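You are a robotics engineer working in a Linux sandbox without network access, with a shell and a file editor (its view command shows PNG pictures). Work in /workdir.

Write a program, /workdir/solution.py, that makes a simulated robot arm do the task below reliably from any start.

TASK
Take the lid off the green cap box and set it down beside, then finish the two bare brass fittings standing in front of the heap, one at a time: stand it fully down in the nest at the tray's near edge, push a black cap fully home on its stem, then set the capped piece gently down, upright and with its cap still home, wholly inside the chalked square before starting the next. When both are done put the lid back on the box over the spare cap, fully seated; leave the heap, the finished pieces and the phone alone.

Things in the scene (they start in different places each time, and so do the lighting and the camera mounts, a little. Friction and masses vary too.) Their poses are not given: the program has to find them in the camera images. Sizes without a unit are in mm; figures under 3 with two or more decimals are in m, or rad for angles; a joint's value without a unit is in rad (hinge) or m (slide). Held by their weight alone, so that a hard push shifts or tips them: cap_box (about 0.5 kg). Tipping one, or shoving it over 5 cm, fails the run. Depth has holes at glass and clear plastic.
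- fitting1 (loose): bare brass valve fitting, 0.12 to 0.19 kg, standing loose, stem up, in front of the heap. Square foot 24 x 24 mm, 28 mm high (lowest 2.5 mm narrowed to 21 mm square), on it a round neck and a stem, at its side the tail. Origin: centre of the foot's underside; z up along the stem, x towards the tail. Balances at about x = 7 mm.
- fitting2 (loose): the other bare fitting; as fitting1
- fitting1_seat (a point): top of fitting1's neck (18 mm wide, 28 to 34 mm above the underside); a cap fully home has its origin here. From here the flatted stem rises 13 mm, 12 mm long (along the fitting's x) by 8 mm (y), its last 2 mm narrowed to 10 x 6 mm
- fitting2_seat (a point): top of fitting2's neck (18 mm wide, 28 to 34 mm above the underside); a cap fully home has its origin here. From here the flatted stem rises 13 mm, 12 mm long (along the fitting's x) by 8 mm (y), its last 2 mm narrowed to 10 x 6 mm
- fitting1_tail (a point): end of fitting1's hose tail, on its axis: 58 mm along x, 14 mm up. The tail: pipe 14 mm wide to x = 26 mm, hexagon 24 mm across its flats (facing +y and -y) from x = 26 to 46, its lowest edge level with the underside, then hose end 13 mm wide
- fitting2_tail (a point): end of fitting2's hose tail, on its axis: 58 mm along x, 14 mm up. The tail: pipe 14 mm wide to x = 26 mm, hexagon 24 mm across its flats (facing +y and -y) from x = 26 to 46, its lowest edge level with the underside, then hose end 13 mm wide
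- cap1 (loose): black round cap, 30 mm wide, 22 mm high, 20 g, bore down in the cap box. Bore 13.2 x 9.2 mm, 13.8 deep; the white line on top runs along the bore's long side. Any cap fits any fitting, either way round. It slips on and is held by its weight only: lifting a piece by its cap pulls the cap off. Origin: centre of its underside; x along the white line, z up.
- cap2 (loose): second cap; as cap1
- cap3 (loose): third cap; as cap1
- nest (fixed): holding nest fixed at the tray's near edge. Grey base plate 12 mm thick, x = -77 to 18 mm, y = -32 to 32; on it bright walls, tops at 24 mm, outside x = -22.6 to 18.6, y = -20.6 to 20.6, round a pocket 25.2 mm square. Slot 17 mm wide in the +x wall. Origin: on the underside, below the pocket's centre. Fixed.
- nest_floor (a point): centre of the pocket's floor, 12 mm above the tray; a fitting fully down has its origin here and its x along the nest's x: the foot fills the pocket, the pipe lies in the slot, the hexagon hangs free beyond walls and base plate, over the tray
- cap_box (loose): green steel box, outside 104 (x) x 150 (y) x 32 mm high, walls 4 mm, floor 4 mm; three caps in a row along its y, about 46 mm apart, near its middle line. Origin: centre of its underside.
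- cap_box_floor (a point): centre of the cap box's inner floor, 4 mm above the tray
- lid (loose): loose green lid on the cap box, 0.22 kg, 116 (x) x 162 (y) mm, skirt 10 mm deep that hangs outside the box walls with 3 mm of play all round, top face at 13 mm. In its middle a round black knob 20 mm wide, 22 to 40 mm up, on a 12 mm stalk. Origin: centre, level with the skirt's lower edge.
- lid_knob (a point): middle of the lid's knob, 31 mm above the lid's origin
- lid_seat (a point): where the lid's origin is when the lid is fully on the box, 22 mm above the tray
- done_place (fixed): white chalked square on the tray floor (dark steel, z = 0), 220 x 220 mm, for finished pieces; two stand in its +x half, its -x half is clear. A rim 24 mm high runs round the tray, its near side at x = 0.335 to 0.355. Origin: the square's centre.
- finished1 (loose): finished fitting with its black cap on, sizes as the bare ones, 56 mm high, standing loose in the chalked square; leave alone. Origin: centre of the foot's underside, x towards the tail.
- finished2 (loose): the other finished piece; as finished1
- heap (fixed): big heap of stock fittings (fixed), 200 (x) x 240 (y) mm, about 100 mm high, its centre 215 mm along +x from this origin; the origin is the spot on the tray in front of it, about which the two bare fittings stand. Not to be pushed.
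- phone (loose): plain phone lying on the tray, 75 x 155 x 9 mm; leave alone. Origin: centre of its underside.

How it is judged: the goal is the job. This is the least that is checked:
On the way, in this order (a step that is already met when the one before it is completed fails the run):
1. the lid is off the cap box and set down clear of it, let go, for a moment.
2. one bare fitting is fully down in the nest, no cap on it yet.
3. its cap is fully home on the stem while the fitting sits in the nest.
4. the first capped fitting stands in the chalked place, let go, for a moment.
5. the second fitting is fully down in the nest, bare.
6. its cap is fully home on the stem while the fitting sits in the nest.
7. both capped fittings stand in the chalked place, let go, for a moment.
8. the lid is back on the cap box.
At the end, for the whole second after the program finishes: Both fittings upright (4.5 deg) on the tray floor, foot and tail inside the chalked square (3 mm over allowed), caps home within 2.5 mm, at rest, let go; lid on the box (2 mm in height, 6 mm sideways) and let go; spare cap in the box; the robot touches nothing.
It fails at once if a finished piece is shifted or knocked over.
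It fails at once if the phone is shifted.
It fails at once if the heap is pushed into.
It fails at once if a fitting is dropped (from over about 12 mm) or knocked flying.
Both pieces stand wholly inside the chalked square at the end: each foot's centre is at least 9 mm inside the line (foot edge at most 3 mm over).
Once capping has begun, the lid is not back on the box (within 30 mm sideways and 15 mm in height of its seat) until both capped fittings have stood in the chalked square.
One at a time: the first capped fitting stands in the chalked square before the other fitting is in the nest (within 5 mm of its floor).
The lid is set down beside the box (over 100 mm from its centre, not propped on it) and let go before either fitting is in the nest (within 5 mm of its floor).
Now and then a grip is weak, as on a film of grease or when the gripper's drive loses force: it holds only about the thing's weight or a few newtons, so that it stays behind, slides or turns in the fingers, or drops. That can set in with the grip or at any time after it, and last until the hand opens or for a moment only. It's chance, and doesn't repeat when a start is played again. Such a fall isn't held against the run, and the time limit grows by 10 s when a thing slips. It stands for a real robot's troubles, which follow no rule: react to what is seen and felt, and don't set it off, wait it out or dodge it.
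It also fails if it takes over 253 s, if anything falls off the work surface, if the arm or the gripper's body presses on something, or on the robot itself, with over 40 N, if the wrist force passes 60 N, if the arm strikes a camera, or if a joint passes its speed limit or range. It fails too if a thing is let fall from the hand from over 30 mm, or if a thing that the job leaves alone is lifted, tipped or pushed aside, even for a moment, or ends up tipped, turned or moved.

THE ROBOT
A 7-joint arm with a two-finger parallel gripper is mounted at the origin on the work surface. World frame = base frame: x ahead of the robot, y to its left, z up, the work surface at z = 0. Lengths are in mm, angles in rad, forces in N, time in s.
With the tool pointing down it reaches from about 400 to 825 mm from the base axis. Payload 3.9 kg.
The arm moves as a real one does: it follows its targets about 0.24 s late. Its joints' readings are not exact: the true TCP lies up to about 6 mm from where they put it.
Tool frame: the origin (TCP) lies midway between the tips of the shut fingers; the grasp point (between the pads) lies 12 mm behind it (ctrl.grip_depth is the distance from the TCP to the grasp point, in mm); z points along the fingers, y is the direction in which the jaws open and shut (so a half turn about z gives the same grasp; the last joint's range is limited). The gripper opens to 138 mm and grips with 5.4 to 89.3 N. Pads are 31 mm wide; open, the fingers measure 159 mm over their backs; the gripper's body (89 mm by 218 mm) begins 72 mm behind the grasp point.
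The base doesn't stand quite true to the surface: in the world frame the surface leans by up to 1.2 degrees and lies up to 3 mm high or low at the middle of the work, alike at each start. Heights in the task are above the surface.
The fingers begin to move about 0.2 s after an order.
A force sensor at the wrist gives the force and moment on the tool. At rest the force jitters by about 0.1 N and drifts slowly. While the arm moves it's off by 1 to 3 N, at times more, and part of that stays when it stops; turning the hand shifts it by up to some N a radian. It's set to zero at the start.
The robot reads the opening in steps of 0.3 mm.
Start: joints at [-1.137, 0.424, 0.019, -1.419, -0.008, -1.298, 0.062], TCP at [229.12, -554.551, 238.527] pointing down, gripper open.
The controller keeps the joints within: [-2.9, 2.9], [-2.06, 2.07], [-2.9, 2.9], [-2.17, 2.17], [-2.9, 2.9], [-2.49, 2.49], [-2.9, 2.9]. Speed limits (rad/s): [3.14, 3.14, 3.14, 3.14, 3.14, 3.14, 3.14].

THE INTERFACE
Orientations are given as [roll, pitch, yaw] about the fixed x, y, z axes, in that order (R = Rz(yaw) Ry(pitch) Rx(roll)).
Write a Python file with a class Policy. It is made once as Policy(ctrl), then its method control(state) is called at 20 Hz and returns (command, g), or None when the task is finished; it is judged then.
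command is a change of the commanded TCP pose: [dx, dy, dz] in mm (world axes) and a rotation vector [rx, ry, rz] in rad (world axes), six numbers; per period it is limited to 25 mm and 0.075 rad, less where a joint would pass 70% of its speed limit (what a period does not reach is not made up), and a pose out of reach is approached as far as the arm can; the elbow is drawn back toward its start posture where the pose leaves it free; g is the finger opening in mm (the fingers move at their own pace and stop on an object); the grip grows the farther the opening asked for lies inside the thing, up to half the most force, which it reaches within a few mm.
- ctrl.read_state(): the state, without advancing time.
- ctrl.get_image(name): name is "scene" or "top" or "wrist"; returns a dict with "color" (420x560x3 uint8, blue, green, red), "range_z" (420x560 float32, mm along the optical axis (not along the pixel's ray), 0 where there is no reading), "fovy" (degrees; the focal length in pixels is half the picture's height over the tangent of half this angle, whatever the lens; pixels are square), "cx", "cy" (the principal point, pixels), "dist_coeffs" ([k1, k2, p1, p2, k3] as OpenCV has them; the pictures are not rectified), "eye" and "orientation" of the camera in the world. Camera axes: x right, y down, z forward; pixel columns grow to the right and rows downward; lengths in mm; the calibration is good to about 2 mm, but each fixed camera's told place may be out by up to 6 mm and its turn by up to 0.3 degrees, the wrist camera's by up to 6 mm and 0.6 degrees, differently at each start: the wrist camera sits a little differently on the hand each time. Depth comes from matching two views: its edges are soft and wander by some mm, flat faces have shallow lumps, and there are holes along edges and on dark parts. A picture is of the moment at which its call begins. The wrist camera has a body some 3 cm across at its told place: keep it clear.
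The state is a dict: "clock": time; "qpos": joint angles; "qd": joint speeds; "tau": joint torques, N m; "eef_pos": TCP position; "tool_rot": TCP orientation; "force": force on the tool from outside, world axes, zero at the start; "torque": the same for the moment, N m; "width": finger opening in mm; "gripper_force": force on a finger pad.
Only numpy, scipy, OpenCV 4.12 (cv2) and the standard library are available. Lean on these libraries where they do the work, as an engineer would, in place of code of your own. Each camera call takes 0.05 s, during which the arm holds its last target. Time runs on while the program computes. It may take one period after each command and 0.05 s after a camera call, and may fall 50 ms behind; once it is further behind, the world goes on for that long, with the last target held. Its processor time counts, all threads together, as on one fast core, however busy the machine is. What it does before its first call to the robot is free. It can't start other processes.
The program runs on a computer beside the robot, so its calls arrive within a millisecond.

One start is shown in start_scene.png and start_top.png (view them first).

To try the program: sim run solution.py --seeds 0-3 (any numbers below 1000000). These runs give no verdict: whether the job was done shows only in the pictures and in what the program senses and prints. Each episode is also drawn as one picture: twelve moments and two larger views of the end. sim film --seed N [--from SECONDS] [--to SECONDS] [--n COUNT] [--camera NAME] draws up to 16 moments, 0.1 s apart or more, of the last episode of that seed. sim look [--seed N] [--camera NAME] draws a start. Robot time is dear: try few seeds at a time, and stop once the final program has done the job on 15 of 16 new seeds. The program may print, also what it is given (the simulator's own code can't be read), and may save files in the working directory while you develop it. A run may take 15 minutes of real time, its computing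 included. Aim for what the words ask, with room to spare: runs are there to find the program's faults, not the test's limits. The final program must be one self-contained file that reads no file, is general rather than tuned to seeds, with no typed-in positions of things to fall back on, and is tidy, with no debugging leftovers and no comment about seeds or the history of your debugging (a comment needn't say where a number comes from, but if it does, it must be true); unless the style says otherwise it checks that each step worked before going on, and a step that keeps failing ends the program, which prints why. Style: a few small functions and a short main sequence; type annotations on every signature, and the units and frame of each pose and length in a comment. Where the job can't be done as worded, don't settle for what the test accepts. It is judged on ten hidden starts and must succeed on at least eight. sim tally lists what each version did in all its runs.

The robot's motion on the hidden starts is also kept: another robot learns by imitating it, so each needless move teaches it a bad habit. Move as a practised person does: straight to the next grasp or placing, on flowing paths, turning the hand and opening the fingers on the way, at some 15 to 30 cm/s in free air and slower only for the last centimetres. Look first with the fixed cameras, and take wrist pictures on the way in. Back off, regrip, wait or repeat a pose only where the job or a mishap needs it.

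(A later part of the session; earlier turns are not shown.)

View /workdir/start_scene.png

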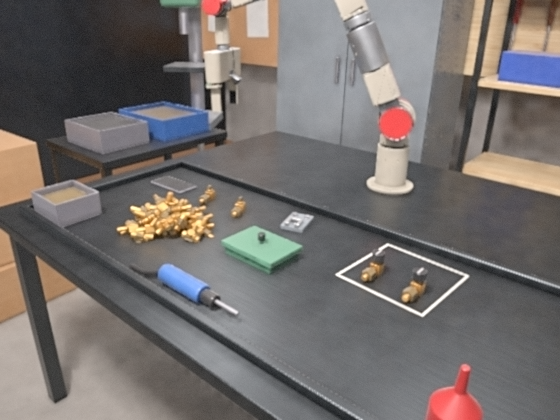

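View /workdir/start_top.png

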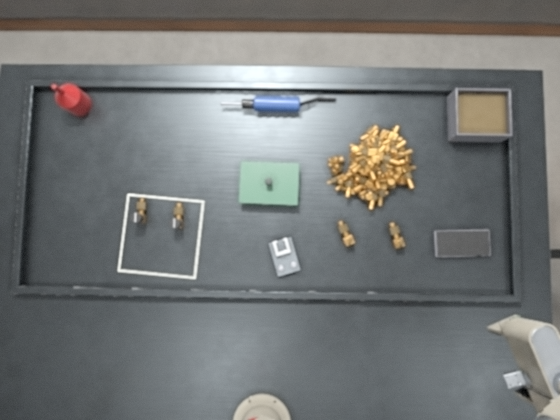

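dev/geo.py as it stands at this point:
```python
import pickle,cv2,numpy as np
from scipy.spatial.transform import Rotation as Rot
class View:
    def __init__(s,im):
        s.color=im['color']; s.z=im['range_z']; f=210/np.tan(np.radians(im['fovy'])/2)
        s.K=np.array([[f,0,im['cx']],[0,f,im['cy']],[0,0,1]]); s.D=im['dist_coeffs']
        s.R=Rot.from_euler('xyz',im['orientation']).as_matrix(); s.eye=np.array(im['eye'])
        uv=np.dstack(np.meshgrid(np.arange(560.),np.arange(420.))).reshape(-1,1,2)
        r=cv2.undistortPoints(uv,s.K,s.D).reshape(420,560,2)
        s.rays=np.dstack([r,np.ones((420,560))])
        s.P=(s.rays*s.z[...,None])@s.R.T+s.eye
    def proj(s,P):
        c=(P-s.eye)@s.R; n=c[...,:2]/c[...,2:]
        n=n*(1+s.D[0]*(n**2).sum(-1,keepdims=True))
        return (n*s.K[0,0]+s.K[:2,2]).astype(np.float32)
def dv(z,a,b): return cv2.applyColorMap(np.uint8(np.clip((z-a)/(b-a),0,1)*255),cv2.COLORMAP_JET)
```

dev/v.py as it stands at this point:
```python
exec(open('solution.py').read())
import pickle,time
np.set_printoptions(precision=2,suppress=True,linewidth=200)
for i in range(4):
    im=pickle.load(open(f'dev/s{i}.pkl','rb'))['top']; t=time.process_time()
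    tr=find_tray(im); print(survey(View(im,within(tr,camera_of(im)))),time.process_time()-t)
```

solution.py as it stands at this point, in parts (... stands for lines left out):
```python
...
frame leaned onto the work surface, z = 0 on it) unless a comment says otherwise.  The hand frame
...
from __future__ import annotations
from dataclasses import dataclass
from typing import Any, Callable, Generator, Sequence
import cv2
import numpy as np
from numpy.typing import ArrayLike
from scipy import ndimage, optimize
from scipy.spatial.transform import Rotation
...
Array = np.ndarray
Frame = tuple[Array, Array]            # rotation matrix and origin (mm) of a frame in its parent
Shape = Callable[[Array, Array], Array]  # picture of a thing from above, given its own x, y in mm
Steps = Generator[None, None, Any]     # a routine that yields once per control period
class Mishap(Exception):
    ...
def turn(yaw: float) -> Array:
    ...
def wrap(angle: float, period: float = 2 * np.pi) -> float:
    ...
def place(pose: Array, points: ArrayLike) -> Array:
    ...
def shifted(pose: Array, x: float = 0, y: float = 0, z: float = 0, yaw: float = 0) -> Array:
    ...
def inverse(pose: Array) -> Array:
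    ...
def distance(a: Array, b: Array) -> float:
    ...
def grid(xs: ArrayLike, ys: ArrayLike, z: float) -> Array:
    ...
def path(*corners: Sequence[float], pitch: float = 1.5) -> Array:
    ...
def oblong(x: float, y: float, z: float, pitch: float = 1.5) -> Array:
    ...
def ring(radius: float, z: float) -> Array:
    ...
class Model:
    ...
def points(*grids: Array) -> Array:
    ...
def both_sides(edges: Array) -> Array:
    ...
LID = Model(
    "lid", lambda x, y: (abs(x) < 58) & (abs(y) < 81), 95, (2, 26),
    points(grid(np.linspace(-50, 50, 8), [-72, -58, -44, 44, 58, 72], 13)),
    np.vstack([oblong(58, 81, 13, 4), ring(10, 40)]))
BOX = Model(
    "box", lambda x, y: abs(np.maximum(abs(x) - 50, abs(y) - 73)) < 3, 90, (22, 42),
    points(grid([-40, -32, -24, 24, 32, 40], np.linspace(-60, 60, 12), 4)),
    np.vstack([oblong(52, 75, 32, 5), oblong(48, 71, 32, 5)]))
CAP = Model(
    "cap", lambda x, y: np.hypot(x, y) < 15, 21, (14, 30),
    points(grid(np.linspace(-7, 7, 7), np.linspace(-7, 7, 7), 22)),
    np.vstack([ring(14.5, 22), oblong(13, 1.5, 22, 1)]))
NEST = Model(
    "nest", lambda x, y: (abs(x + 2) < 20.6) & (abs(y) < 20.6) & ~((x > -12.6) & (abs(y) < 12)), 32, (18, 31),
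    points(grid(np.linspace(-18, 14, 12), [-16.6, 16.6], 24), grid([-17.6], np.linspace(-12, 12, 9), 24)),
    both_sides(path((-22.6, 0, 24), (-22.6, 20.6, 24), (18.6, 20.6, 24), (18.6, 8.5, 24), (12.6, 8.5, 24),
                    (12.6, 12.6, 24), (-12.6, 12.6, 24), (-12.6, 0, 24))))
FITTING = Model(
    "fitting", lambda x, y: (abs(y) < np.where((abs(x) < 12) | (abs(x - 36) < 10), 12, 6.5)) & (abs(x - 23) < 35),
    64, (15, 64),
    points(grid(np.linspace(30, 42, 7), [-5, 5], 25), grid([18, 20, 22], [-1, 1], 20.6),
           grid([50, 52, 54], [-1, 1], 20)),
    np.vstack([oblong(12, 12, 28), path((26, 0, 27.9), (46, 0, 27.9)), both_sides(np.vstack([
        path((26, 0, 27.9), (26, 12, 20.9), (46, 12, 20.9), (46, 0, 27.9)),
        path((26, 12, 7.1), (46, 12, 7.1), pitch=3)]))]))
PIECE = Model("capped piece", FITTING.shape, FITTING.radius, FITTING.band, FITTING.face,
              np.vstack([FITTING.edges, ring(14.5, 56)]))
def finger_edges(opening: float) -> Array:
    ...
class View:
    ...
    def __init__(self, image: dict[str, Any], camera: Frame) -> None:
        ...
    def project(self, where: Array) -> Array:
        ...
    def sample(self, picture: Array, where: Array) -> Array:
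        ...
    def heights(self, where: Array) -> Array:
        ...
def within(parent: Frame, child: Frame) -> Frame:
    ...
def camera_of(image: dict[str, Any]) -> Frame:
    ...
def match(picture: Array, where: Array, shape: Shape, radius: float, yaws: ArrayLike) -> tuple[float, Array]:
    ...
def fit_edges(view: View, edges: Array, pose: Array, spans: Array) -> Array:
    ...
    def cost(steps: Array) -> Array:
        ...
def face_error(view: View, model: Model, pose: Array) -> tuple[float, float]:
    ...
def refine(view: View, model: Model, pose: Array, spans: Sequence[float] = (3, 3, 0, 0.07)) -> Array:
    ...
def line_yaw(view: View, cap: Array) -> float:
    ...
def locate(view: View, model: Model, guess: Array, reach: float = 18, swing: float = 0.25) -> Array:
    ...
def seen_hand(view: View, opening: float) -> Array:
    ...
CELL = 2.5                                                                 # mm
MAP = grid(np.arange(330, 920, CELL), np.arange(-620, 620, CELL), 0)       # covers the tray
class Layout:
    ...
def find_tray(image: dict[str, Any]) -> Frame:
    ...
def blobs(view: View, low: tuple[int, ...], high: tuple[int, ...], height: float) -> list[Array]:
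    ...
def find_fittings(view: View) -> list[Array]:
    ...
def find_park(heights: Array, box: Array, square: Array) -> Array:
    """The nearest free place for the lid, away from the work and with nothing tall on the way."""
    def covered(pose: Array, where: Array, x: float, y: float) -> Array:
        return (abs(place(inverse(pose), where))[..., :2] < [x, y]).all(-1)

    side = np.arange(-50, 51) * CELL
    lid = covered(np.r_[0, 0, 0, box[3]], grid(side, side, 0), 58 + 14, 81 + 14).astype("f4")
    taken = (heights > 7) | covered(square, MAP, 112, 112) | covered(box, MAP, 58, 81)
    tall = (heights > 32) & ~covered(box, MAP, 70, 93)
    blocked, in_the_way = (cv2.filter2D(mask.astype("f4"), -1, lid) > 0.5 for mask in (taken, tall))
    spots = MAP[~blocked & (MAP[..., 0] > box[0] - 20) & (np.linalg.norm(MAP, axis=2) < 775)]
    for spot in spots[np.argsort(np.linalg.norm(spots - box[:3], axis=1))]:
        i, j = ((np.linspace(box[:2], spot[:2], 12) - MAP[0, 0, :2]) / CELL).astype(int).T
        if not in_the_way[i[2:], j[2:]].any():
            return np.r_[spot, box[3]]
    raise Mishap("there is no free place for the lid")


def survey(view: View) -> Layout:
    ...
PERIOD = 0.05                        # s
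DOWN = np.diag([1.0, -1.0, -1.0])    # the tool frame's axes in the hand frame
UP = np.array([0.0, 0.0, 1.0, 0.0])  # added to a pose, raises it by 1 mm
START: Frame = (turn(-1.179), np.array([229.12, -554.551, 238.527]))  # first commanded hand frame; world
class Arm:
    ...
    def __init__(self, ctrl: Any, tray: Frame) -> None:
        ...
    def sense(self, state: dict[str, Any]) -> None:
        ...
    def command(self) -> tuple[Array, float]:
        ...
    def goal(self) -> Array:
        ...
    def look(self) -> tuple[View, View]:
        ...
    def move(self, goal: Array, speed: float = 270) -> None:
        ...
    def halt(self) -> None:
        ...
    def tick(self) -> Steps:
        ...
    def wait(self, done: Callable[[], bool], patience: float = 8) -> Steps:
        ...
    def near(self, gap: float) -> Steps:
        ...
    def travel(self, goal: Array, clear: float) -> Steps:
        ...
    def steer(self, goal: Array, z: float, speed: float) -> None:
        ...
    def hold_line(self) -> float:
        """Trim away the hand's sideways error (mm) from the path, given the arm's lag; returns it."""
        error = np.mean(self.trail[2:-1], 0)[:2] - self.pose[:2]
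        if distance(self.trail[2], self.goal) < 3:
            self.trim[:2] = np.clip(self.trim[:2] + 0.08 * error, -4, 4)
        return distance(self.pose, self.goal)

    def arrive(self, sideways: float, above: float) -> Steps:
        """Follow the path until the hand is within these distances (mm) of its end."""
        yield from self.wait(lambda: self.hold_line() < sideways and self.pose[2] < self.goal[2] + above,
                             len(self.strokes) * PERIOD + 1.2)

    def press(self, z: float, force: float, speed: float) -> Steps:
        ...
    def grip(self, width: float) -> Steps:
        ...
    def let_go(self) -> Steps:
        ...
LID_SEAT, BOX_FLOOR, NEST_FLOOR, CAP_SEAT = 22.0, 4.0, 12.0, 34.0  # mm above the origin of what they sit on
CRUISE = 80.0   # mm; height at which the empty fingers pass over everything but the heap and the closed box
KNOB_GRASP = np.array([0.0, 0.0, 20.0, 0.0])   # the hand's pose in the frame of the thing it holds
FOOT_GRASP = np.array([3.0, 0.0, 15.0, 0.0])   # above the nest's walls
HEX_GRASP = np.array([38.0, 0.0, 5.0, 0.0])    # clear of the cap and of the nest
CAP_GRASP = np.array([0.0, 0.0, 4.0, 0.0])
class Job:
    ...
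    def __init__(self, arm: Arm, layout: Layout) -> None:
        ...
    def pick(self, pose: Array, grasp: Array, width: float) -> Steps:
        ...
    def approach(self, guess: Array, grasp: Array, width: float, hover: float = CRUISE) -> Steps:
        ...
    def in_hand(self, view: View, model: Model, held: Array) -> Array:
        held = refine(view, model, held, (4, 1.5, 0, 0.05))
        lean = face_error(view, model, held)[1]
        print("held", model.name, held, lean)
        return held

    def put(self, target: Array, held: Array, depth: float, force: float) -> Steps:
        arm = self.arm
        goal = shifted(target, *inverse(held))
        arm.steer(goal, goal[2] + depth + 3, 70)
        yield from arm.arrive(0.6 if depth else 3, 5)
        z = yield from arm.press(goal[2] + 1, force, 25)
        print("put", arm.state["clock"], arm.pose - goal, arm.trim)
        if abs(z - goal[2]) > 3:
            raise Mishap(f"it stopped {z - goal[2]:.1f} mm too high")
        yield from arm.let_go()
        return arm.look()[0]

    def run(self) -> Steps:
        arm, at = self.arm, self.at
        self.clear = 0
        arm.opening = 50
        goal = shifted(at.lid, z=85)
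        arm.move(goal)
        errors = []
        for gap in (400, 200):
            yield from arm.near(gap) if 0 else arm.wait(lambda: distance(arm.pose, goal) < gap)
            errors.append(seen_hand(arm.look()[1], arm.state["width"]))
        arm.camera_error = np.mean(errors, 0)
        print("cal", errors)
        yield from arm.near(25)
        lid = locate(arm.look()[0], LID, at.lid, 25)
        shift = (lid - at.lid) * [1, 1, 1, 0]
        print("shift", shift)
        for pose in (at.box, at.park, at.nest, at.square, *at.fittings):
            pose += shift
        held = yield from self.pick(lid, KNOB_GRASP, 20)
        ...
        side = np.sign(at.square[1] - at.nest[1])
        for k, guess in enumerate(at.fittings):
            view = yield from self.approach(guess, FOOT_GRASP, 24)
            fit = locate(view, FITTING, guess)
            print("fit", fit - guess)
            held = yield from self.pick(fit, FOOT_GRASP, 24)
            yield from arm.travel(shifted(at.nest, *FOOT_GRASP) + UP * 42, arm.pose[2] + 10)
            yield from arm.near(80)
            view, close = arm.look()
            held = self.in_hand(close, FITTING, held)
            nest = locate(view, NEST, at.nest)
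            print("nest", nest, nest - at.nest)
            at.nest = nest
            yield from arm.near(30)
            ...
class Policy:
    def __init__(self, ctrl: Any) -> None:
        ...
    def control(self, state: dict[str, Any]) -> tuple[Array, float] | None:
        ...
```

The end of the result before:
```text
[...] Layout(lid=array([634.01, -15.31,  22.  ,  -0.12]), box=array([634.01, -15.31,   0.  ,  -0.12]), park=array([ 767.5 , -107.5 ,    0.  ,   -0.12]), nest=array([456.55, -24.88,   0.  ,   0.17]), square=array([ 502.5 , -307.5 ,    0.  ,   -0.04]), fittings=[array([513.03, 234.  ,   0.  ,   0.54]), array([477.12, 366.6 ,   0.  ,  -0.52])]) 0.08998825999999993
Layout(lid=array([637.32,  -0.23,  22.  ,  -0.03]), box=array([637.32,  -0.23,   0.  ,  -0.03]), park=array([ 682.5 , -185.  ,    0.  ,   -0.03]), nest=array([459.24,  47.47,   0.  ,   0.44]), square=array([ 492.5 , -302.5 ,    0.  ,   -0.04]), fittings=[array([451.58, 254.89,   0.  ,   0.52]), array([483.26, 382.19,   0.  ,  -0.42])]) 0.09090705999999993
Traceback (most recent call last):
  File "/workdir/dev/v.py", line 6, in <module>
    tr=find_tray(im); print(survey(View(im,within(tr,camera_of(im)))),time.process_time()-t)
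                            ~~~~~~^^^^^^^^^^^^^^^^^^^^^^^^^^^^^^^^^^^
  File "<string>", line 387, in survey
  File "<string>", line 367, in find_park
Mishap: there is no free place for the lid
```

```bash
cd /workdir; cat > dev/v.py <<'E'
exec(open('solution.py').read())
import pickle
from geo import dv
T=[]
for i in range(4):
    im=pickle.load(open(f'dev/s{i}.pkl','rb'))['top']
    tr=find_tray(im); v=View(im,within(tr,camera_of(im)))
    h=cv2.blur(np.nan_to_num(v.heights(MAP + [0, 0, 12])), (3, 3)); c=dv(h,-10,40); c[(h>7)&(h<9)]=255; T.append(c[::-1,::-1]); print(tr[0][2],np.percentile(h,[5,25,50]))
cv2.imwrite('dev/a.png',cv2.resize(np.vstack([np.hstack(T[:2]),np.hstack(T[2:])]),None,fx=1.6,fy=1.6))
E
python3 dev/v.py
```

View /workdir/dev/a.png

```text
[ 0.01387765 -0.01345071  0.99981323] [-3.16263912 -0.91067731  0.82562721]
[ 0.01371381 -0.01784731  0.99974667] [-3.2725317  -1.03226041  0.85311453]
[ 0.00951597 -0.01018357  0.99990287] [-3.38049674 -1.03024778  0.88165267]
[ 0.01473842 -0.01389007  0.9997949 ] [-3.15051265 -0.87526326  0.98847507]
```

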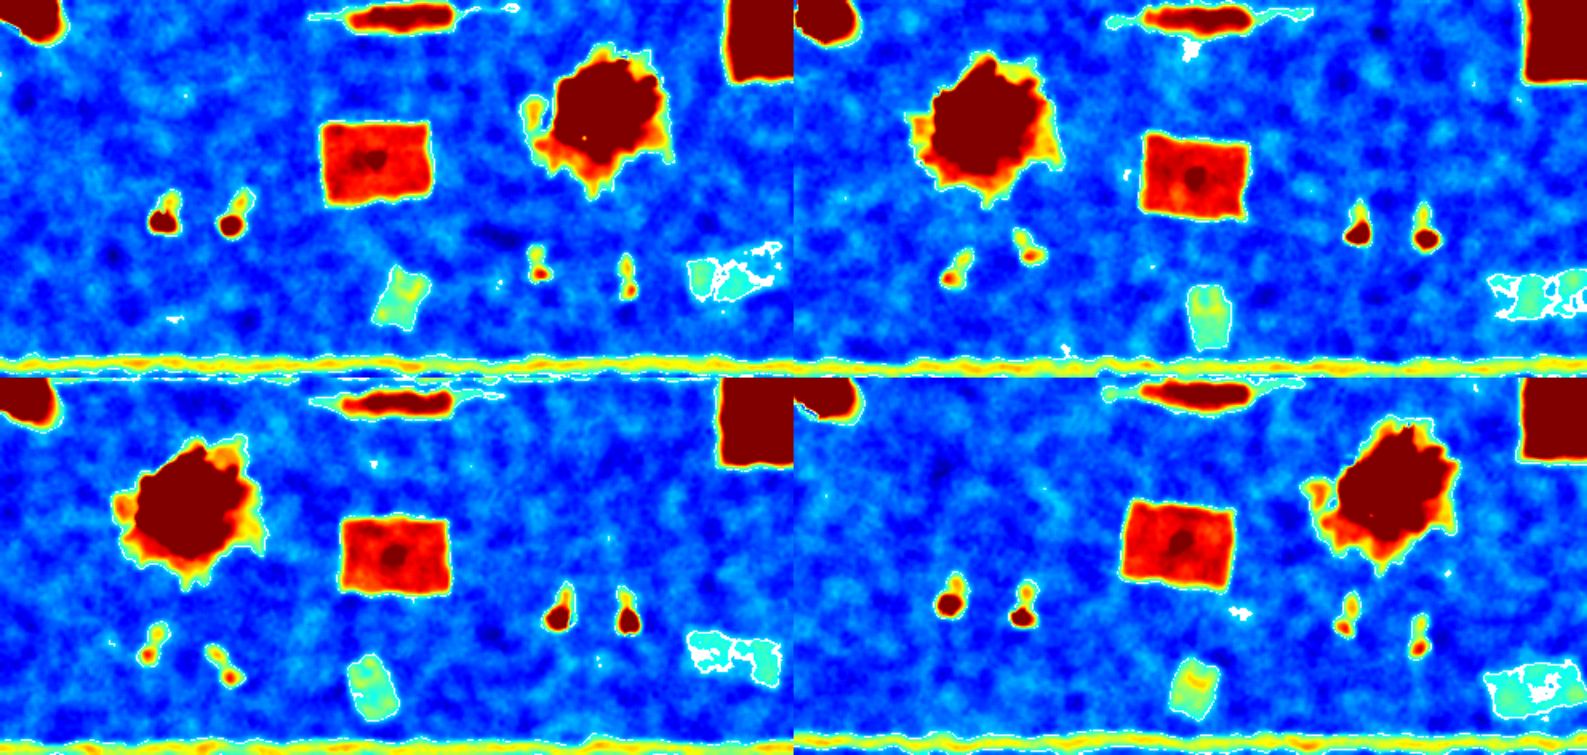

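```bash
cd /workdir; python3 - <<'E'
s=open('solution.py').read()
s=s.replace("taken = (heights > 7) | covered(square","taken = (heights > 12) | ndimage.binary_opening(heights > 6, np.ones((13, 13)))\n    taken |= covered(square")
s=s.replace("< 775)]","< 795)]").replace("np.argsort(np.linalg.norm(spots - box[:3], axis=1))","np.argsort(np.linalg.norm(spots - box[:3], axis=1) + np.linalg.norm(spots, axis=1))")
open('solution.py','w').write(s)
E
cat > dev/v.py <<'E'
exec(open('solution.py').read())
import pickle,time
np.set_printoptions(precision=2,suppress=True,linewidth=200)
for i in range(4):
    im=pickle.load(open(f'dev/s{i}.pkl','rb'))['top']; t=time.process_time()
    tr=find_tray(im); print(survey(View(im,within(tr,camera_of(im)))).park,time.process_time()-t)
E
cat solution.py dev/wrap.py > dev/t.py; python3 dev/v.py && sim run dev/t.py --seeds 0
```

```text
[710.   217.5    0.     0.05] 0.10245581000000004
[ 700.   -202.5     0.     -0.12] 0.0994873300000001
[ 682.5  -185.      0.     -0.03] 0.09632866900000003
[692.5  202.5    0.    -0.17] 0.09888229999999987
seed 0: ran (18.08 s, 0.08 s of it while the program computed)
  peaks (forces smoothed over 0.04 s; joint_speed as a share of its limit): {'wrist_N': 34.68, 'joint_speed': 0.39}
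  printed:
    Layout(lid=array([663.31,  27.68,  22.  ,   0.04]), box=array([663.31,  27.68,   0.  ,   0.04]), park=array([710.  , 217.5 ,   0.  ,   0.04]), nest=array([474.24, -19.97,   0.  ,  -0.44]), square=array([522.5, 300. ,   0. ,   0. ]), fittings=[array([ 483.64, -229.65,    0.  ,    0.16]), array([ 457.94, -359.4 ,    0.  ,    0.01])])
    cal [array([-4.02, -2.71,  3.7 ,  0.01]), array([-4.08, -2.82,  4.07,  0.  ])]
    shift [-8.03  8.23  0.09  0.  ]
    held lid [ -0.45   0.81 -20.52  -0.  ] 0.013244194617830725
    put 9.0833 [-1.59  0.45 -0.99  0.  ] [-1.7   0.38  0.    0.  ]
    fit [ 9.54 -4.02 -0.29  0.04]
    held fitting [ -2.66  -2.03 -15.24   0.05] 0.0548655976803383
    nest [471.67 -16.93   1.24  -0.39] [ 5.46 -5.19  1.15  0.05]
    put 16.7333 [-0.01  1.96 10.21  0.  ] [-0.04  0.14  0.    0.  ]
    Giving up: it stopped 10.2 mm too high.
    tag 51712
seed 0 drawn, picture: /workdir/pics/film_7_0.png
1 run
```

```bash
cd /workdir; cat > dev/show.py <<'E'
import pickle,sys,cv2,numpy as np
np.set_printoptions(precision=1,suppress=True,linewidth=200)
d=pickle.load(open(f'dev/r{sys.argv[1]}.pkl','rb'))
if len(sys.argv)>3:
    a,b=map(float,sys.argv[2:4]); k=int(sys.argv[4]) if len(sys.argv)>4 else 1
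    for st,aim,p,tr,g in [l for l in d['log'] if a<=l[0]['clock']<=b][::k]:
        print('%.2f'%st['clock'],aim*[1,1,1,57.3],'z %.1f'%p[2],(p-aim)*[1,1,1,57.3],tr[:2],'F',st['force'],'M',st['torque']*10,'%.1f %.0f'%(st['width'],st['gripper_force']))
else:
    T=[]
    for n,col,uv,p in d['fits']:
        half=int(np.clip(np.ptp(uv,axis=0).max()/2+22,45,200)); c=np.clip((uv.min(0)/2+uv.max(0)/2).astype(int)-half,0,[560-2*half,420-2*half])
        im=cv2.resize(col[c[1]:c[1]+2*half,c[0]:c[0]+2*half],(320,320),interpolation=cv2.INTER_CUBIC); k=160/half
        for q in (uv-c+.5)*k-.5: cv2.circle(im,tuple(np.round(q).astype(int)),1,(0,0,255),-1)
        cv2.putText(im,f'{len(T)} {n}',(3,15),0,.5,(0,255,255)); T.append(im)
    T+=[T[0]*0]*(-len(T)%6)
    cv2.imwrite('dev/a.png',np.vstack([np.hstack(T[i:i+6]) for i in range(0,len(T),6)]))
E
python3 dev/show.py 51712; python3 dev/show.py 51712 11.5 17
```

View /workdir/dev/a.png

```text
11.53 [ 514.9 -148.6   77.2    7.9] z 78.4 [38.3 66.1  1.2 -0.9] [-0.  0.] F [-1.3 -1.  -1.4] M [0.3 0.6 0.2] 44.1 0
11.58 [ 508.8 -160.7   77.7    8. ] z 78.9 [38.3 66.   1.2 -0.9] [-0.  0.] F [-1.6  0.  -1.2] M [0.4 0.5 0.1] 44.1 0
11.63 [ 502.8 -172.7   78.2    8.2] z 79.4 [38.3 66.   1.2 -0.9] [-0.  0.] F [-1.2 -1.2  0.7] M [0.2 0.6 0.1] 44.1 0
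11.68 [ 496.8 -184.6   78.6    8.4] z 79.8 [38.2 65.7  1.2 -0.9] [-0.  0.] F [-1.1 -1.7  0.5] M [0.4 0.5 0.1] 44.1 0
11.73 [ 491.3 -195.6   79.     8.5] z 80.3 [37.7 64.5  1.3 -0.9] [-0.  0.] F [ 0.1 -1.7 -0.3] M [0.2 0.5 0.1] 44.1 0
11.78 [ 486.6 -205.    79.4    8.7] z 80.8 [36.4 61.8  1.4 -0.8] [-0.  0.] F [-0.6 -1.6 -0.5] M [0.2 0.4 0.1] 44.1 0
11.83 [ 483.  -212.2   79.7    8.8] z 81.2 [34.  56.9  1.6 -0.8] [-0.  0.] F [-1.9 -1.3 -1. ] M [0.2 0.6 0.2] 44.1 0
11.88 [ 480.6 -217.    79.9    8.8] z 81.7 [30.4 49.8  1.9 -0.7] [-0.  0.] F [-1.6 -1.9 -1.6] M [0.  0.5 0.1] 44.1 0
11.93 [ 479.2 -219.7   80.     8.9] z 82.1 [26.  41.1  2.2 -0.6] [-0.  0.] F [ 0.3 -2.  -0.7] M [-0.2  0.7  0.1] 44.1 0
11.98 [ 478.7 -220.7   80.     8.9] z 82.5 [21.2 31.6  2.6 -0.5] [-0.  0.] F [-1.  -1.6 -0.6] M [-0.4  0.9  0.1] 44.1 0
12.03 [ 478.6 -221.    80.     8.9] z 82.9 [16.5 22.8  2.9 -0.4] [-0.  0.] F [-1.8 -2.2 -1.6] M [-0.6  1.   0. ] 44.1 0
12.08 [ 479.2 -221.2   79.9    9.1] z 83.2 [11.9 15.8  3.3 -0.5] [-0.  0.] F [-1.1 -1.3 -1. ] M [-0.6  1.   0.1] 44.1 0
12.18 [ 481.6 -222.2   79.4    9.6] z 83.1 [ 4.   7.7  3.6 -0.9] [-0.  0.] F [-1.2 -1.2 -0.6] M [-0.5  0.9  0.1] 44.1 0
12.23 [ 485.1 -223.6   78.2   10.5] z 82.5 [-1.3  6.9  4.3 -1.7] [-0.  0.] F [-1.5 -0.7 -0.6] M [-0.2  0.9  0.1] 44.1 0
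12.28 [ 487.4 -224.6   76.1   11.1] z 82.2 [-5.1  6.6  6.2 -2.2] [-0.  0.] F [-1.6 -0.2 -1.3] M [0.3 0.7 0.1] 44.1 0
12.33 [ 488.1 -224.9   72.8   11.2] z 82.3 [-6.8  5.7  9.5 -2.2] [-0.  0.] F [-1.3  0.2 -0.2] M [0.5 0.7 0.1] 44.1 0
12.38 [ 488.1 -224.9   68.5   11.2] z 82.2 [-7.4  4.3 13.7 -1.9] [-0.  0.] F [-1.4 -0.1 -0.6] M [0.3 0.5 0.1] 44.1 0
12.43 [ 488.1 -224.9   63.6   11.2] z 81.4 [-8.   2.9 17.8 -1.6] [-0.  0.] F [-1.6 -0.6  0.6] M [-0.1  0.6  0.1] 44.1 0
12.48 [ 488.1 -224.9   58.3   11.2] z 79.0 [-8.4  2.4 20.8 -1.3] [-0.  0.] F [-1.7 -0.5 -0.4] M [-0.2  0.7 -0. ] 44.1 0
12.53 [ 488.1 -224.9   52.8   11.2] z 76.4 [-7.4  2.4 23.5 -1. ] [-0.  0.] F [-1.9  1.1 -0.3] M [0.7 1.  0.1] 44.1 0
12.58 [ 488.1 -224.9   47.4   11.2] z 73.3 [-5.   1.6 25.9 -0.7] [-0.  0.] F [-0.9  0.1 -0.4] M [0.4 0.3 0.1] 44.1 0
12.63 [ 488.1 -224.9   42.    11.2] z 69.5 [-2.6  0.7 27.5 -0.5] [-0.  0.] F [-1.7 -0.2 -0.2] M [0.1 0.4 0. ] 44.1 0
12.68 [ 488.1 -224.9   36.5   11.2] z 65.3 [-0.6 -0.  28.8 -0.3] [0. 0.] F [-1.4 -1.1 -0.9] M [0.2 0.4 0.1] 44.1 0
12.73 [ 488.1 -224.9   31.2   11.2] z 61.1 [ 1.2 -0.6 29.9 -0.2] [-0.1  0.1] F [-1.5 -0.8 -0.4] M [0.4 0.6 0.1] 44.1 0
12.78 [ 488.1 -224.9   26.2   11.2] z 56.8 [ 3.1 -1.3 30.5 -0.2] [-0.3  0.2] F [-1.7 -0.1 -0.6] M [ 0.4  0.6 -0. ] 44.1 0
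12.83 [ 488.1 -224.9   22.    11.2] z 52.0 [ 5.2 -2.1 30.  -0.1] [-0.7  0.3] F [ 0.3 -1.4 -0.5] M [-0.7 -1.6  0.1] 44.1 0
12.88 [ 488.1 -224.9   18.7   11.2] z 46.5 [ 4.8 -2.  27.8 -0. ] [-1.1  0.5] F [-1.1 -0.5 -0.4] M [0.1 0.1 0.2] 44.1 0
12.93 [ 488.1 -224.9   16.6   11.2] z 40.7 [ 3.3 -1.5 24.1 -0. ] [-1.4  0.6] F [-1.1 -0.8 -1.2] M [0.3 0.7 0.1] 44.1 0
12.98 [ 488.1 -224.9   15.4   11.2] z 35.2 [ 2.1 -1.1 19.9  0. ] [-1.6  0.7] F [-1.2 -1.1 -0.8] M [0.4 0.6 0.2] 44.1 0
13.03 [ 488.1 -224.9   14.9   11.2] z 30.4 [ 1.3 -0.8 15.5  0.1] [-1.7  0.7] F [-0.9 -0.8 -0.8] M [0.4 0.4 0.1] 44.1 0
13.08 [ 488.1 -224.9   14.8   11.2] z 26.2 [ 0.6 -0.6 11.4  0.1] [-1.7  0.8] F [-0.3 -0.3 -0.8] M [0.3 0.5 0.2] 44.1 0
13.13 [ 488.1 -224.9   14.8   11.2] z 22.9 [ 0.  -0.3  8.1  0.1] [-1.7  0.8] F [-1.3 -0.8 -0.8] M [0.1 0.6 0.1] 44.1 0
13.18 [ 488.1 -224.9   14.8   11.2] z 20.3 [-0.3  0.1  5.5  0.1] [-1.7  0.8] F [-1.3 -0.1 -0.9] M [0.4 0.6 0.2] 44.1 0
13.23 [ 488.1 -224.9   14.8   11.2] z 18.5 [-0.6  0.4  3.7  0.1] [-1.6  0.8] F [-1.1 -0.5 -1.3] M [0.3 0.6 0.1] 44.1 0
13.28 [ 488.1 -224.9   14.8   11.2] z 17.2 [-0.8  0.6  2.4  0.1] [-1.6  0.7] F [-1.4 -0.9 -1.4] M [0.1 0.6 0.1] 44.1 0
13.33 [ 488.1 -224.9   14.8   11.2] z 16.4 [-0.8  0.8  1.6  0.1] [-1.6  0.7] F [-1.5 -0.6 -1. ] M [0.2 0.7 0.2] 44.1 0
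13.38 [ 488.1 -224.9   14.8   11.2] z 15.9 [-0.9  0.9  1.1  0.1] [-1.6  0.7] F [-1.3 -0.6 -1. ] M [0.2 0.6 0.1] 44.1 0
13.43 [ 488.1 -224.9   14.8   11.2] z 15.5 [-0.9  1.1  0.7  0.1] [-1.6  0.7] F [-1.8 -0.5 -0.6] M [0.  0.7 0.1] 44.1 0
13.48 [ 488.1 -224.9   14.8   11.2] z 15.2 [-0.7  1.4  0.4  0.1] [-1.6  0.7] F [-1.8 -0.2 -0.8] M [0.4 0.5 0.1] 44.1 0
13.53 [ 488.1 -224.9   14.8   11.2] z 15.1 [-0.7  1.6  0.3  0.1] [-1.6  0.7] F [-1.4  0.1 -0.9] M [0.6 0.4 0.2] 38.0 0
13.58 [ 488.1 -224.9   14.8   11.2] z 15.0 [-0.8  1.1  0.2  0.1] [-1.6  0.7] F [-1.9 -2.  -0.3] M [-1.7  1.2  0.1] 27.3 0
13.63 [ 488.1 -224.9   15.    11.2] z 15.0 [-0.8  0.9  0.   0. ] [-1.6  0.7] F [-1.4 -0.9 -0.2] M [0.  0.3 0.1] 23.7 45
13.68 [ 488.1 -224.9   15.8   11.2] z 15.0 [-0.8  0.9 -0.8  0. ] [-1.6  0.7] F [-1.  -0.4  0. ] M [0.7 0.1 0.2] 23.7 45
13.73 [ 488.1 -224.9   17.6   11.2] z 15.0 [-0.8  0.9 -2.6  0. ] [-1.6  0.7] F [-1.  -0.4  0.3] M [0.6 0.1 0.2] 23.7 45
13.78 [ 488.1 -224.9   20.5   11.2] z 15.0 [-0.8  0.9 -5.4  0. ] [-1.6  0.7] F [-0.9 -0.5 -0.1] M [ 0.7 -0.2  0.2] 23.7 45
13.83 [ 488.1 -224.9   23.9   11.2] z 15.0 [-0.9  0.8 -8.9  0. ] [-1.6  0.7] F [-1.2 -0.7 -0.5] M [ 0.5 -0.   0.2] 23.7 45
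13.88 [ 488.1 -224.9   27.4   11.2] z 15.0 [ -1.1   0.8 -12.3   0. ] [-1.6  0.7] F [-0.8 -0.9 -1.3] M [ 0.1 -0.3  0.1] 23.7 45
13.93 [ 488.1 -224.6   30.2   11.2] z 15.0 [ -2.    0.8 -15.2   0.1] [-1.4  0.7] F [-1.1 -1.1 -1.3] M [-0.1 -0.3  0.1] 23.7 45
13.98 [ 488.  -223.4   32.1   11. ] z 15.1 [ -3.5   0.2 -17.1   0.3] [-1.3  0.6] F [-1.5 -0.6 -0.6] M [0.  0.  0.1] 23.7 45
14.03 [ 487.7 -220.5   33.3   10.5] z 15.7 [ -5.   -2.  -17.6   0.7] [-1.1  0.5] F [-1.7 -0.1 -3.1] M [0.4 0.6 0.1] 23.7 45
14.08 [ 487.2 -215.2   34.1    9.6] z 17.8 [ -6.   -6.7 -16.3   1.6] [-1.   0.5] F [-1.7 -0.1 -1.6] M [0.4 0.9 0.1] 23.7 45
14.13 [ 486.5 -207.3   35.     8.2] z 20.5 [ -5.8 -14.4 -14.6   3. ] [-0.9  0.4] F [-1.6 -0.6 -2.6] M [-0.1  0.6  0.2] 23.7 45
14.18 [ 485.6 -197.    36.2    6.5] z 23.3 [ -4.8 -24.1 -12.9   4.5] [-0.8  0.4] F [-1.9 -0.7 -1.8] M [-0.2  1.   0.1] 23.7 45
14.23 [ 484.5 -184.9   37.6    4.4] z 26.2 [ -2.5 -35.1 -11.4   6.2] [-0.7  0.3] F [-2.  -1.3 -2.1] M [-0.7  0.9  0.2] 23.7 45
14.28 [ 483.3 -171.9   39.     2.2] z 28.9 [  0.6 -45.6 -10.1   7.7] [-0.7  0.3] F [-1.3 -1.7 -2.4] M [-0.9  0.8  0.1] 23.7 45
14.33 [ 482.1 -158.7   40.5   -0.1] z 31.9 [  4.2 -54.7  -8.6   9.1] [-0.6  0.3] F [-1.7 -1.5 -1.7] M [-0.8  1.2  0.2] 23.7 45
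14.38 [ 480.9 -145.4   42.    -2.4] z 34.7 [  7.8 -61.7  -7.3  10.2] [-0.5  0.3] F [ 0.9 -3.6 -1. ] M [-1.7 -1.2  0.2] 23.7 45
14.43 [ 479.7 -132.2   43.5   -4.6] z 36.5 [  8.4 -65.8  -7.1  11. ] [-0.5  0.2] F [-1.1 -1.  -3. ] M [-0.8  0.3  0.1] 23.7 45
14.48 [ 478.5 -118.9   45.1   -6.9] z 37.7 [  8.3 -68.3  -7.3  11.6] [-0.4  0.2] F [-1.8 -0.5 -1.8] M [-0.3  0.9  0.1] 23.7 45
14.53 [ 477.3 -105.7   46.6   -9.1] z 39.2 [  8.9 -70.1  -7.3  12. ] [-0.4  0.2] F [-0.7 -0.3 -1.9] M [-0.3  0.6  0.1] 23.7 45
14.58 [476.1 -92.4  48.1 -11.4] z 40.8 [  9.7 -71.2  -7.3  12.3] [-0.4  0.2] F [-0.1 -0.8 -3.3] M [-0.2  0.1  0.2] 23.7 45
14.63 [474.9 -79.2  49.6 -13.7] z 42.3 [ 10.1 -71.8  -7.2  12.5] [-0.4  0.2] F [-0.8 -1.1 -2.7] M [0.1 0.5 0.1] 23.7 45
14.68 [473.7 -66.   51.1 -15.9] z 43.8 [ 10.3 -72.2  -7.2  12.6] [-0.4  0.2] F [-1.3 -0.5 -1.9] M [0.3 0.7 0.1] 23.7 45
14.73 [472.5 -53.   52.5 -18.2] z 45.4 [ 10.5 -72.1  -7.2  12.6] [-0.4  0.2] F [-1.4 -1.  -1.9] M [0.2 0.5 0.1] 23.7 45
14.78 [471.5 -40.9  53.9 -20.2] z 46.9 [ 10.6 -71.   -7.   12.5] [-0.4  0.2] F [-0.9 -0.3 -1. ] M [0.2 0.5 0.1] 23.7 45
14.83 [470.5 -30.6  55.1 -22. ] z 48.5 [ 10.4 -68.2  -6.6  12. ] [-0.4  0.2] F [-2.  -0.  -3.1] M [0.2 0.5 0.1] 23.7 45
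14.88 [469.8 -22.6  56.  -23.4] z 50.0 [ 10.  -62.9  -6.   11.2] [-0.4  0.2] F [-1.6 -1.5 -3.4] M [0.4 0.6 0. ] 23.7 45
14.98 [469.3 -17.3  56.6 -24.3] z 52.9 [  8.7 -42.6  -3.7   7.9] [-0.4  0.2] F [-1.9  0.3 -2.8] M [ 0.5  0.7 -0. ] 23.7 45
15.03 [469.1 -14.4  56.9 -24.8] z 54.1 [  8.2 -33.3  -2.8   6.9] [-0.4  0.2] F [-1.3 -0.4 -2.1] M [0.5 0.6 0.1] 23.7 45
15.08 [469.4 -13.5  56.8 -25. ] z 55.1 [  7.2 -22.6  -1.7   5.9] [-0.4  0.2] F [-1.3  3.9 -2.1] M [3.4 0.4 0.3] 23.7 45
15.13 [470.8 -14.   55.7 -25.1] z 55.9 [  4.9 -14.2   0.2   4.8] [-0.4  0.2] F [-2.   1.7 -2.6] M [1.8 0.2 0.1] 23.7 45
15.18 [473.  -15.2  53.4 -25.1] z 56.7 [ 1.6 -7.9  3.3  3.7] [-0.4  0.2] F [-0.8  0.5 -2.1] M [0.3 0.6 0. ] 23.7 45
15.23 [474.5 -16.   50.3 -25.2] z 57.3 [-1.  -2.1  7.   2.9] [-0.4  0.2] F [-0.4  1.1 -2.4] M [1.2 0.5 0.1] 23.7 45
15.28 [474.9 -16.2  47.2 -25.2] z 57.4 [-2.5  1.9 10.2  2.3] [-0.4  0.2] F [-1.5  1.2 -1.7] M [ 1.4  1.6 -0. ] 23.7 45
15.33 [474.9 -16.2  44.9 -25.2] z 57.4 [-2.6  3.8 12.5  1.8] [-0.4  0.2] F [-1.7  1.2 -2.8] M [1.5 1.1 0.1] 23.7 45
15.38 [474.9 -16.2  43.8 -25.2] z 57.5 [-1.8  4.2 13.7  1.3] [-0.4  0.2] F [-1.1  0.  -1.4] M [0.8 0.7 0.1] 23.7 45
15.43 [474.9 -16.2  43.5 -25.2] z 56.3 [-0.7  3.6 12.8  1. ] [-0.4  0.2] F [-0.4 -0.4 -1.8] M [0.1 0.3 0.1] 23.7 45
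15.48 [474.9 -16.2  43.5 -25.2] z 54.1 [ 0.1  2.8 10.7  0.7] [-0.4  0.2] F [-1.3  0.  -1.9] M [0.4 0.7 0.2] 23.7 45
15.53 [474.9 -16.2  43.5 -25.2] z 52.0 [0.7 1.5 8.5 0.4] [-0.4  0.2] F [-0.8 -0.3 -2.4] M [0.4 0.2 0.1] 23.7 45
15.58 [474.9 -16.2  43.5 -25.2] z 49.8 [ 0.9 -0.3  6.3  0.1] [-0.5  0.2] F [-0.3 -0.5 -2.5] M [0.7 0.2 0. ] 23.7 45
15.63 [474.9 -16.2  43.5 -25.2] z 48.2 [ 0.6 -2.4  4.7 -0.2] [-0.5  0.4] F [-0.1  0.1 -2.4] M [0.8 0.4 0.1] 23.7 45
15.68 [474.9 -16.2  43.5 -25.2] z 46.9 [ 0.1 -5.   3.4 -0.5] [-0.5  0.8] F [-0.  -1.4 -2.8] M [-0.7  0.4 -0.1] 23.7 45
15.73 [474.9 -16.2  43.5 -25.2] z 46.0 [-0.2 -5.1  2.5 -0.6] [-0.5  1.2] F [-0.1 -0.4 -2. ] M [-0.1  0.4 -0.1] 23.7 45
15.78 [474.9 -16.2  43.5 -25.2] z 45.3 [-0.3 -3.6  1.8 -0.4] [-0.5  1.5] F [-0.4  0.9 -2.5] M [1.  0.6 0.1] 23.7 45
15.83 [474.9 -16.2  43.5 -25.2] z 44.7 [-0.3 -2.9  1.3 -0.4] [-0.4  1.7] F [-0.7  0.5 -2.3] M [0.6 0.6 0. ] 23.7 45
15.88 [474.9 -16.2  43.5 -25.2] z 44.4 [-0.4 -2.7  0.9 -0.4] [-0.4  1.9] F [-0.7  0.5 -2.4] M [0.9 0.4 0.1] 23.7 45
15.93 [474.9 -16.2  43.5 -25.2] z 44.1 [-0.5 -2.5  0.6 -0.4] [-0.4  2.1] F [-0.8 -0.3 -2.4] M [-0.1  0.6  0.1] 23.7 45
15.98 [474.9 -16.2  43.5 -25.2] z 43.9 [-0.5 -1.4  0.4 -0.4] [-0.3  2.2] F [-0.8  0.4 -2.3] M [0.6 0.5 0.1] 23.7 45
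16.03 [474.9 -16.2  43.5 -25.2] z 43.7 [-0.5 -0.5  0.3 -0.3] [-0.3  2.3] F [-0.5  0.1 -2.1] M [0.5 0.4 0.2] 23.7 45
16.08 [474.9 -16.2  43.5 -25.2] z 43.6 [-0.4  0.2  0.2 -0.3] [-0.2  2.2] F [-0.5 -0.1 -2.3] M [0.5 0.4 0.1] 23.7 45
16.13 [474.9 -16.2  43.4 -25.2] z 43.6 [-0.4  1.   0.2 -0.3] [-0.2  2.2] F [-0.8  0.1 -2.4] M [0.5 0.5 0.1] 23.7 45
16.18 [474.9 -16.2  43.1 -25.2] z 43.5 [-0.4  1.6  0.4 -0.2] [-0.2  2. ] F [-0.8 -0.1 -2.2] M [0.4 0.5 0.1] 23.7 45
16.23 [474.9 -16.2  42.6 -25.2] z 43.5 [-0.4  1.9  0.8 -0.2] [-0.1  1.9] F [-0.8  0.1 -2.3] M [ 0.5  0.5 -0. ] 23.7 45
16.28 [474.9 -16.2  41.9 -25.2] z 43.5 [-0.3  2.   1.5 -0.1] [-0.1  1.7] F [-0.9 -0.1 -2.2] M [0.3 0.4 0.1] 23.7 45
16.33 [474.9 -16.2  41.  -25.2] z 43.4 [-0.2  2.1  2.4 -0.1] [-0.1  1.6] F [-0.9 -0.2 -2. ] M [0.3 0.5 0.2] 23.7 45
16.38 [474.9 -16.2  40.  -25.2] z 43.3 [-0.2  2.3  3.4 -0. ] [-0.1  1.4] F [-1.2 -0.3 -1.8] M [0.3 0.5 0. ] 23.7 45
16.43 [474.9 -16.2  38.8 -25.2] z 42.9 [-0.1  2.5  4.1  0. ] [-0.1  1.2] F [-1.  -0.6 -2.1] M [0.4 0.5 0.1] 23.7 45
16.48 [474.9 -16.2  37.6 -25.2] z 42.4 [-0.1  2.7  4.8  0. ] [-0.1  1. ] F [-0.6 -0.1 -2.3] M [0.4 0.5 0.1] 23.7 45
16.53 [474.9 -16.2  36.5 -25.2] z 41.7 [-0.1  2.9  5.3  0.1] [-0.1  0.7] F [-0.8  0.4 -2. ] M [0.7 0.4 0.1] 23.7 45
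16.58 [474.9 -16.2  35.3 -25.2] z 40.9 [-0.   2.8  5.6  0.1] [-0.   0.5] F [-0.7  0.1 -2.2] M [0.4 0.5 0. ] 23.7 45
16.63 [474.9 -16.2  34.1 -25.2] z 40.0 [-0.1  2.5  5.9  0. ] [-0.   0.3] F [-0.7  0.2 -2.2] M [0.5 0.6 0.1] 23.7 45
16.68 [474.9 -16.2  33.  -25.2] z 39.0 [-0.1  2.2  6.   0. ] [-0.   0.1] F [-1.2  0.2 -2.2] M [0.4 0.5 0. ] 23.7 45
16.73 [474.9 -16.2  38.7 -25.2] z 38.7 [-0.   2.   0.   0.1] [-0.   0.1] F [-1.3  1.4  6.7] M [3.2 2.2 0.1] 23.7 45
```

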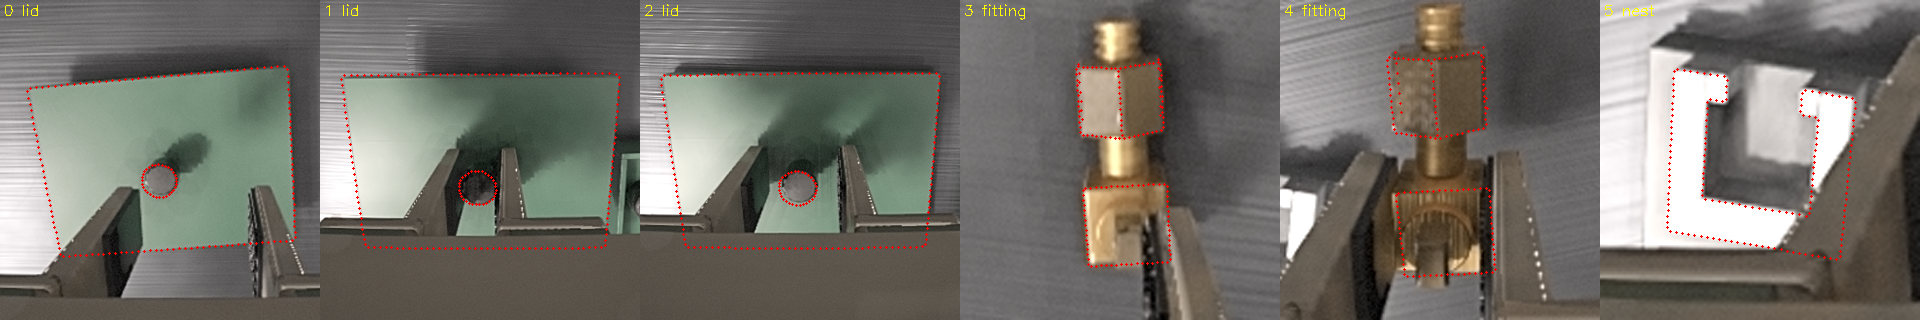

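```bash
cd /workdir; python3 - <<'E'
s=open('solution.py').read()
s=s.replace('''        held = refine(view, model, held, (4, 1.5, 0, 0.05))
''','''        round_ = model in (LID, CAP)
        held = refine(view, model, held * [1, 0, 1, round_], (4, 0, 0, 0.07 * round_))
        print("   free", refine(view, model, held, (1, 1, 0, 0.02)))
''')
s=s.replace('''        error = np.mean(self.trail[2:-1], 0)[:2] - self.pose[:2]
        if distance(self.trail[2], self.goal) < 3:
            self.trim[:2] = np.clip(self.trim[:2] + 0.08 * error, -4, 4)
''','')
s=s.replace("arm.near(80)","arm.near(100)").replace("force, 25)","force, 18)")
s=s.replace('''        yield from self.wait(lambda: self.hold_line() < sideways and self.pose[2] < self.goal[2] + above,
                             len(self.strokes) * PERIOD + 1.2)''','''        errors = []

        def there() -> bool:
            errors.append(distance(self.pose, self.goal))
            return max(errors[-3:]) < sideways and self.pose[2] < self.goal[2] + above

        yield from self.wait(there, len(self.strokes) * PERIOD + 1.0)''').replace("0.6 if depth","0.9 if depth")
open('solution.py','w').write(s)
E
cat solution.py dev/wrap.py > dev/t.py; sim run dev/t.py --seeds 0
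```

```text
seed 0: ran (57.42 s, 0.12 s of it while the program computed)
  peaks (forces smoothed over 0.04 s; joint_speed as a share of its limit): {'wrist_N': 14.6, 'joint_speed': 0.43}
  printed:
    Layout(lid=array([663.31,  27.68,  22.  ,   0.04]), box=array([663.31,  27.68,   0.  ,   0.04]), park=array([710.  , 217.5 ,   0.  ,   0.04]), nest=array([474.24, -19.97,   0.  ,  -0.44]), square=array([522.5, 300. ,   0. ,   0. ]), fittings=[array([ 483.64, -229.65,    0.  ,    0.16]), array([ 457.94, -359.4 ,    0.  ,    0.01])])
    cal [array([-3.91, -2.87,  4.16,  0.01]), array([-3.91, -2.9 ,  4.34,  0.01])]
    shift [-8.06  8.29  0.01  0.  ]
       free [  2.25   0.84 -20.04  -0.  ]
    held lid [  2.19   0.   -20.22  -0.01] 0.012691178118770945
    put 8.7167 [ 0.29  0.15 -1.24  0.  ] [0. 0. 0. 0.]
    fit [ 9.44 -3.88 -0.65  0.04]
       free [ -4.01  -0.22 -14.97  -0.01]
    held fitting [ -3.96   0.   -15.     0.  ] 0.06343848351219429
    nest [471.59 -16.67   1.    -0.37] [ 5.42 -4.99  0.99  0.06]
    put 17.4667 [-0.13 -0.06 -1.76  0.  ] [0. 0. 0. 0.]
    nested [-0.96 -0.24 10.39 -0.01]
    the box is not in sight
       free [ 0.18 -1.75 -3.02  1.42]
    held cap [ 0.6   0.   -2.97  1.43] 0.017065951792181316
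    fit from side [ 1.5   0.84 -0.25  0.01]
    put 25.0667 [ 0.51 -0.16  0.14  0.  ] [0. 0. 0. 0.]
    capped [-0.93  0.34  0.22 -0.02]
    piece [-0.49  0.69  0.23  0.03]
       free [-37.53  -0.02  -4.97   0.01]
    held capped piece [-37.42   0.    -4.92   0.  ] 0.026308455252981325
    put 32.2167 [ 0.09  0.18 -1.05  0.  ] [0. 0. 0. 0.]
    stood [-0.01  0.93 -1.13  0.  ]
    fit [12.69 -7.18 -0.24  0.1 ]
       free [ -3.6   -0.21 -15.38   0.01]
    held fitting [ -3.67   0.   -15.35   0.  ] 0.013342381851874457
    nest [471.83 -16.82   1.12  -0.37] [ 0.24 -0.16  0.12  0.  ]
    put 42.6167 [-0.26 -0.01 -1.72 -0.  ] [0. 0. 0. 0.]
    nested [-0.98 -0.   10.4  -0.  ]
    the box is not in sight
       free [-0.72 -0.92 -3.28  0.87]
    held cap [-0.14  0.   -3.22  0.86] 0.027258955964963673
    fit from side [ 0.98  0.34 -0.34 -0.  ]
    put 50.2167 [ 0.14 -0.1  -0.15  0.  ] [0. 0. 0. 0.]
    capped [ 1.13 -0.28 -0.02 -0.  ]
    piece [-0.14  0.36  0.05  0.03]
       free [-37.28   0.    -5.47   0.  ]
    held capped piece [-37.28   0.    -5.5    0.  ] 0.08870266581842984
    put 56.0167 [1.55 0.3  4.2  0.  ] [0. 0. 0. 0.]
    Giving up: it stopped 4.2 mm too high.
    tag 51712
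seed 0 drawn, picture: /workdir/pics/film_8_0.png
1 run
```

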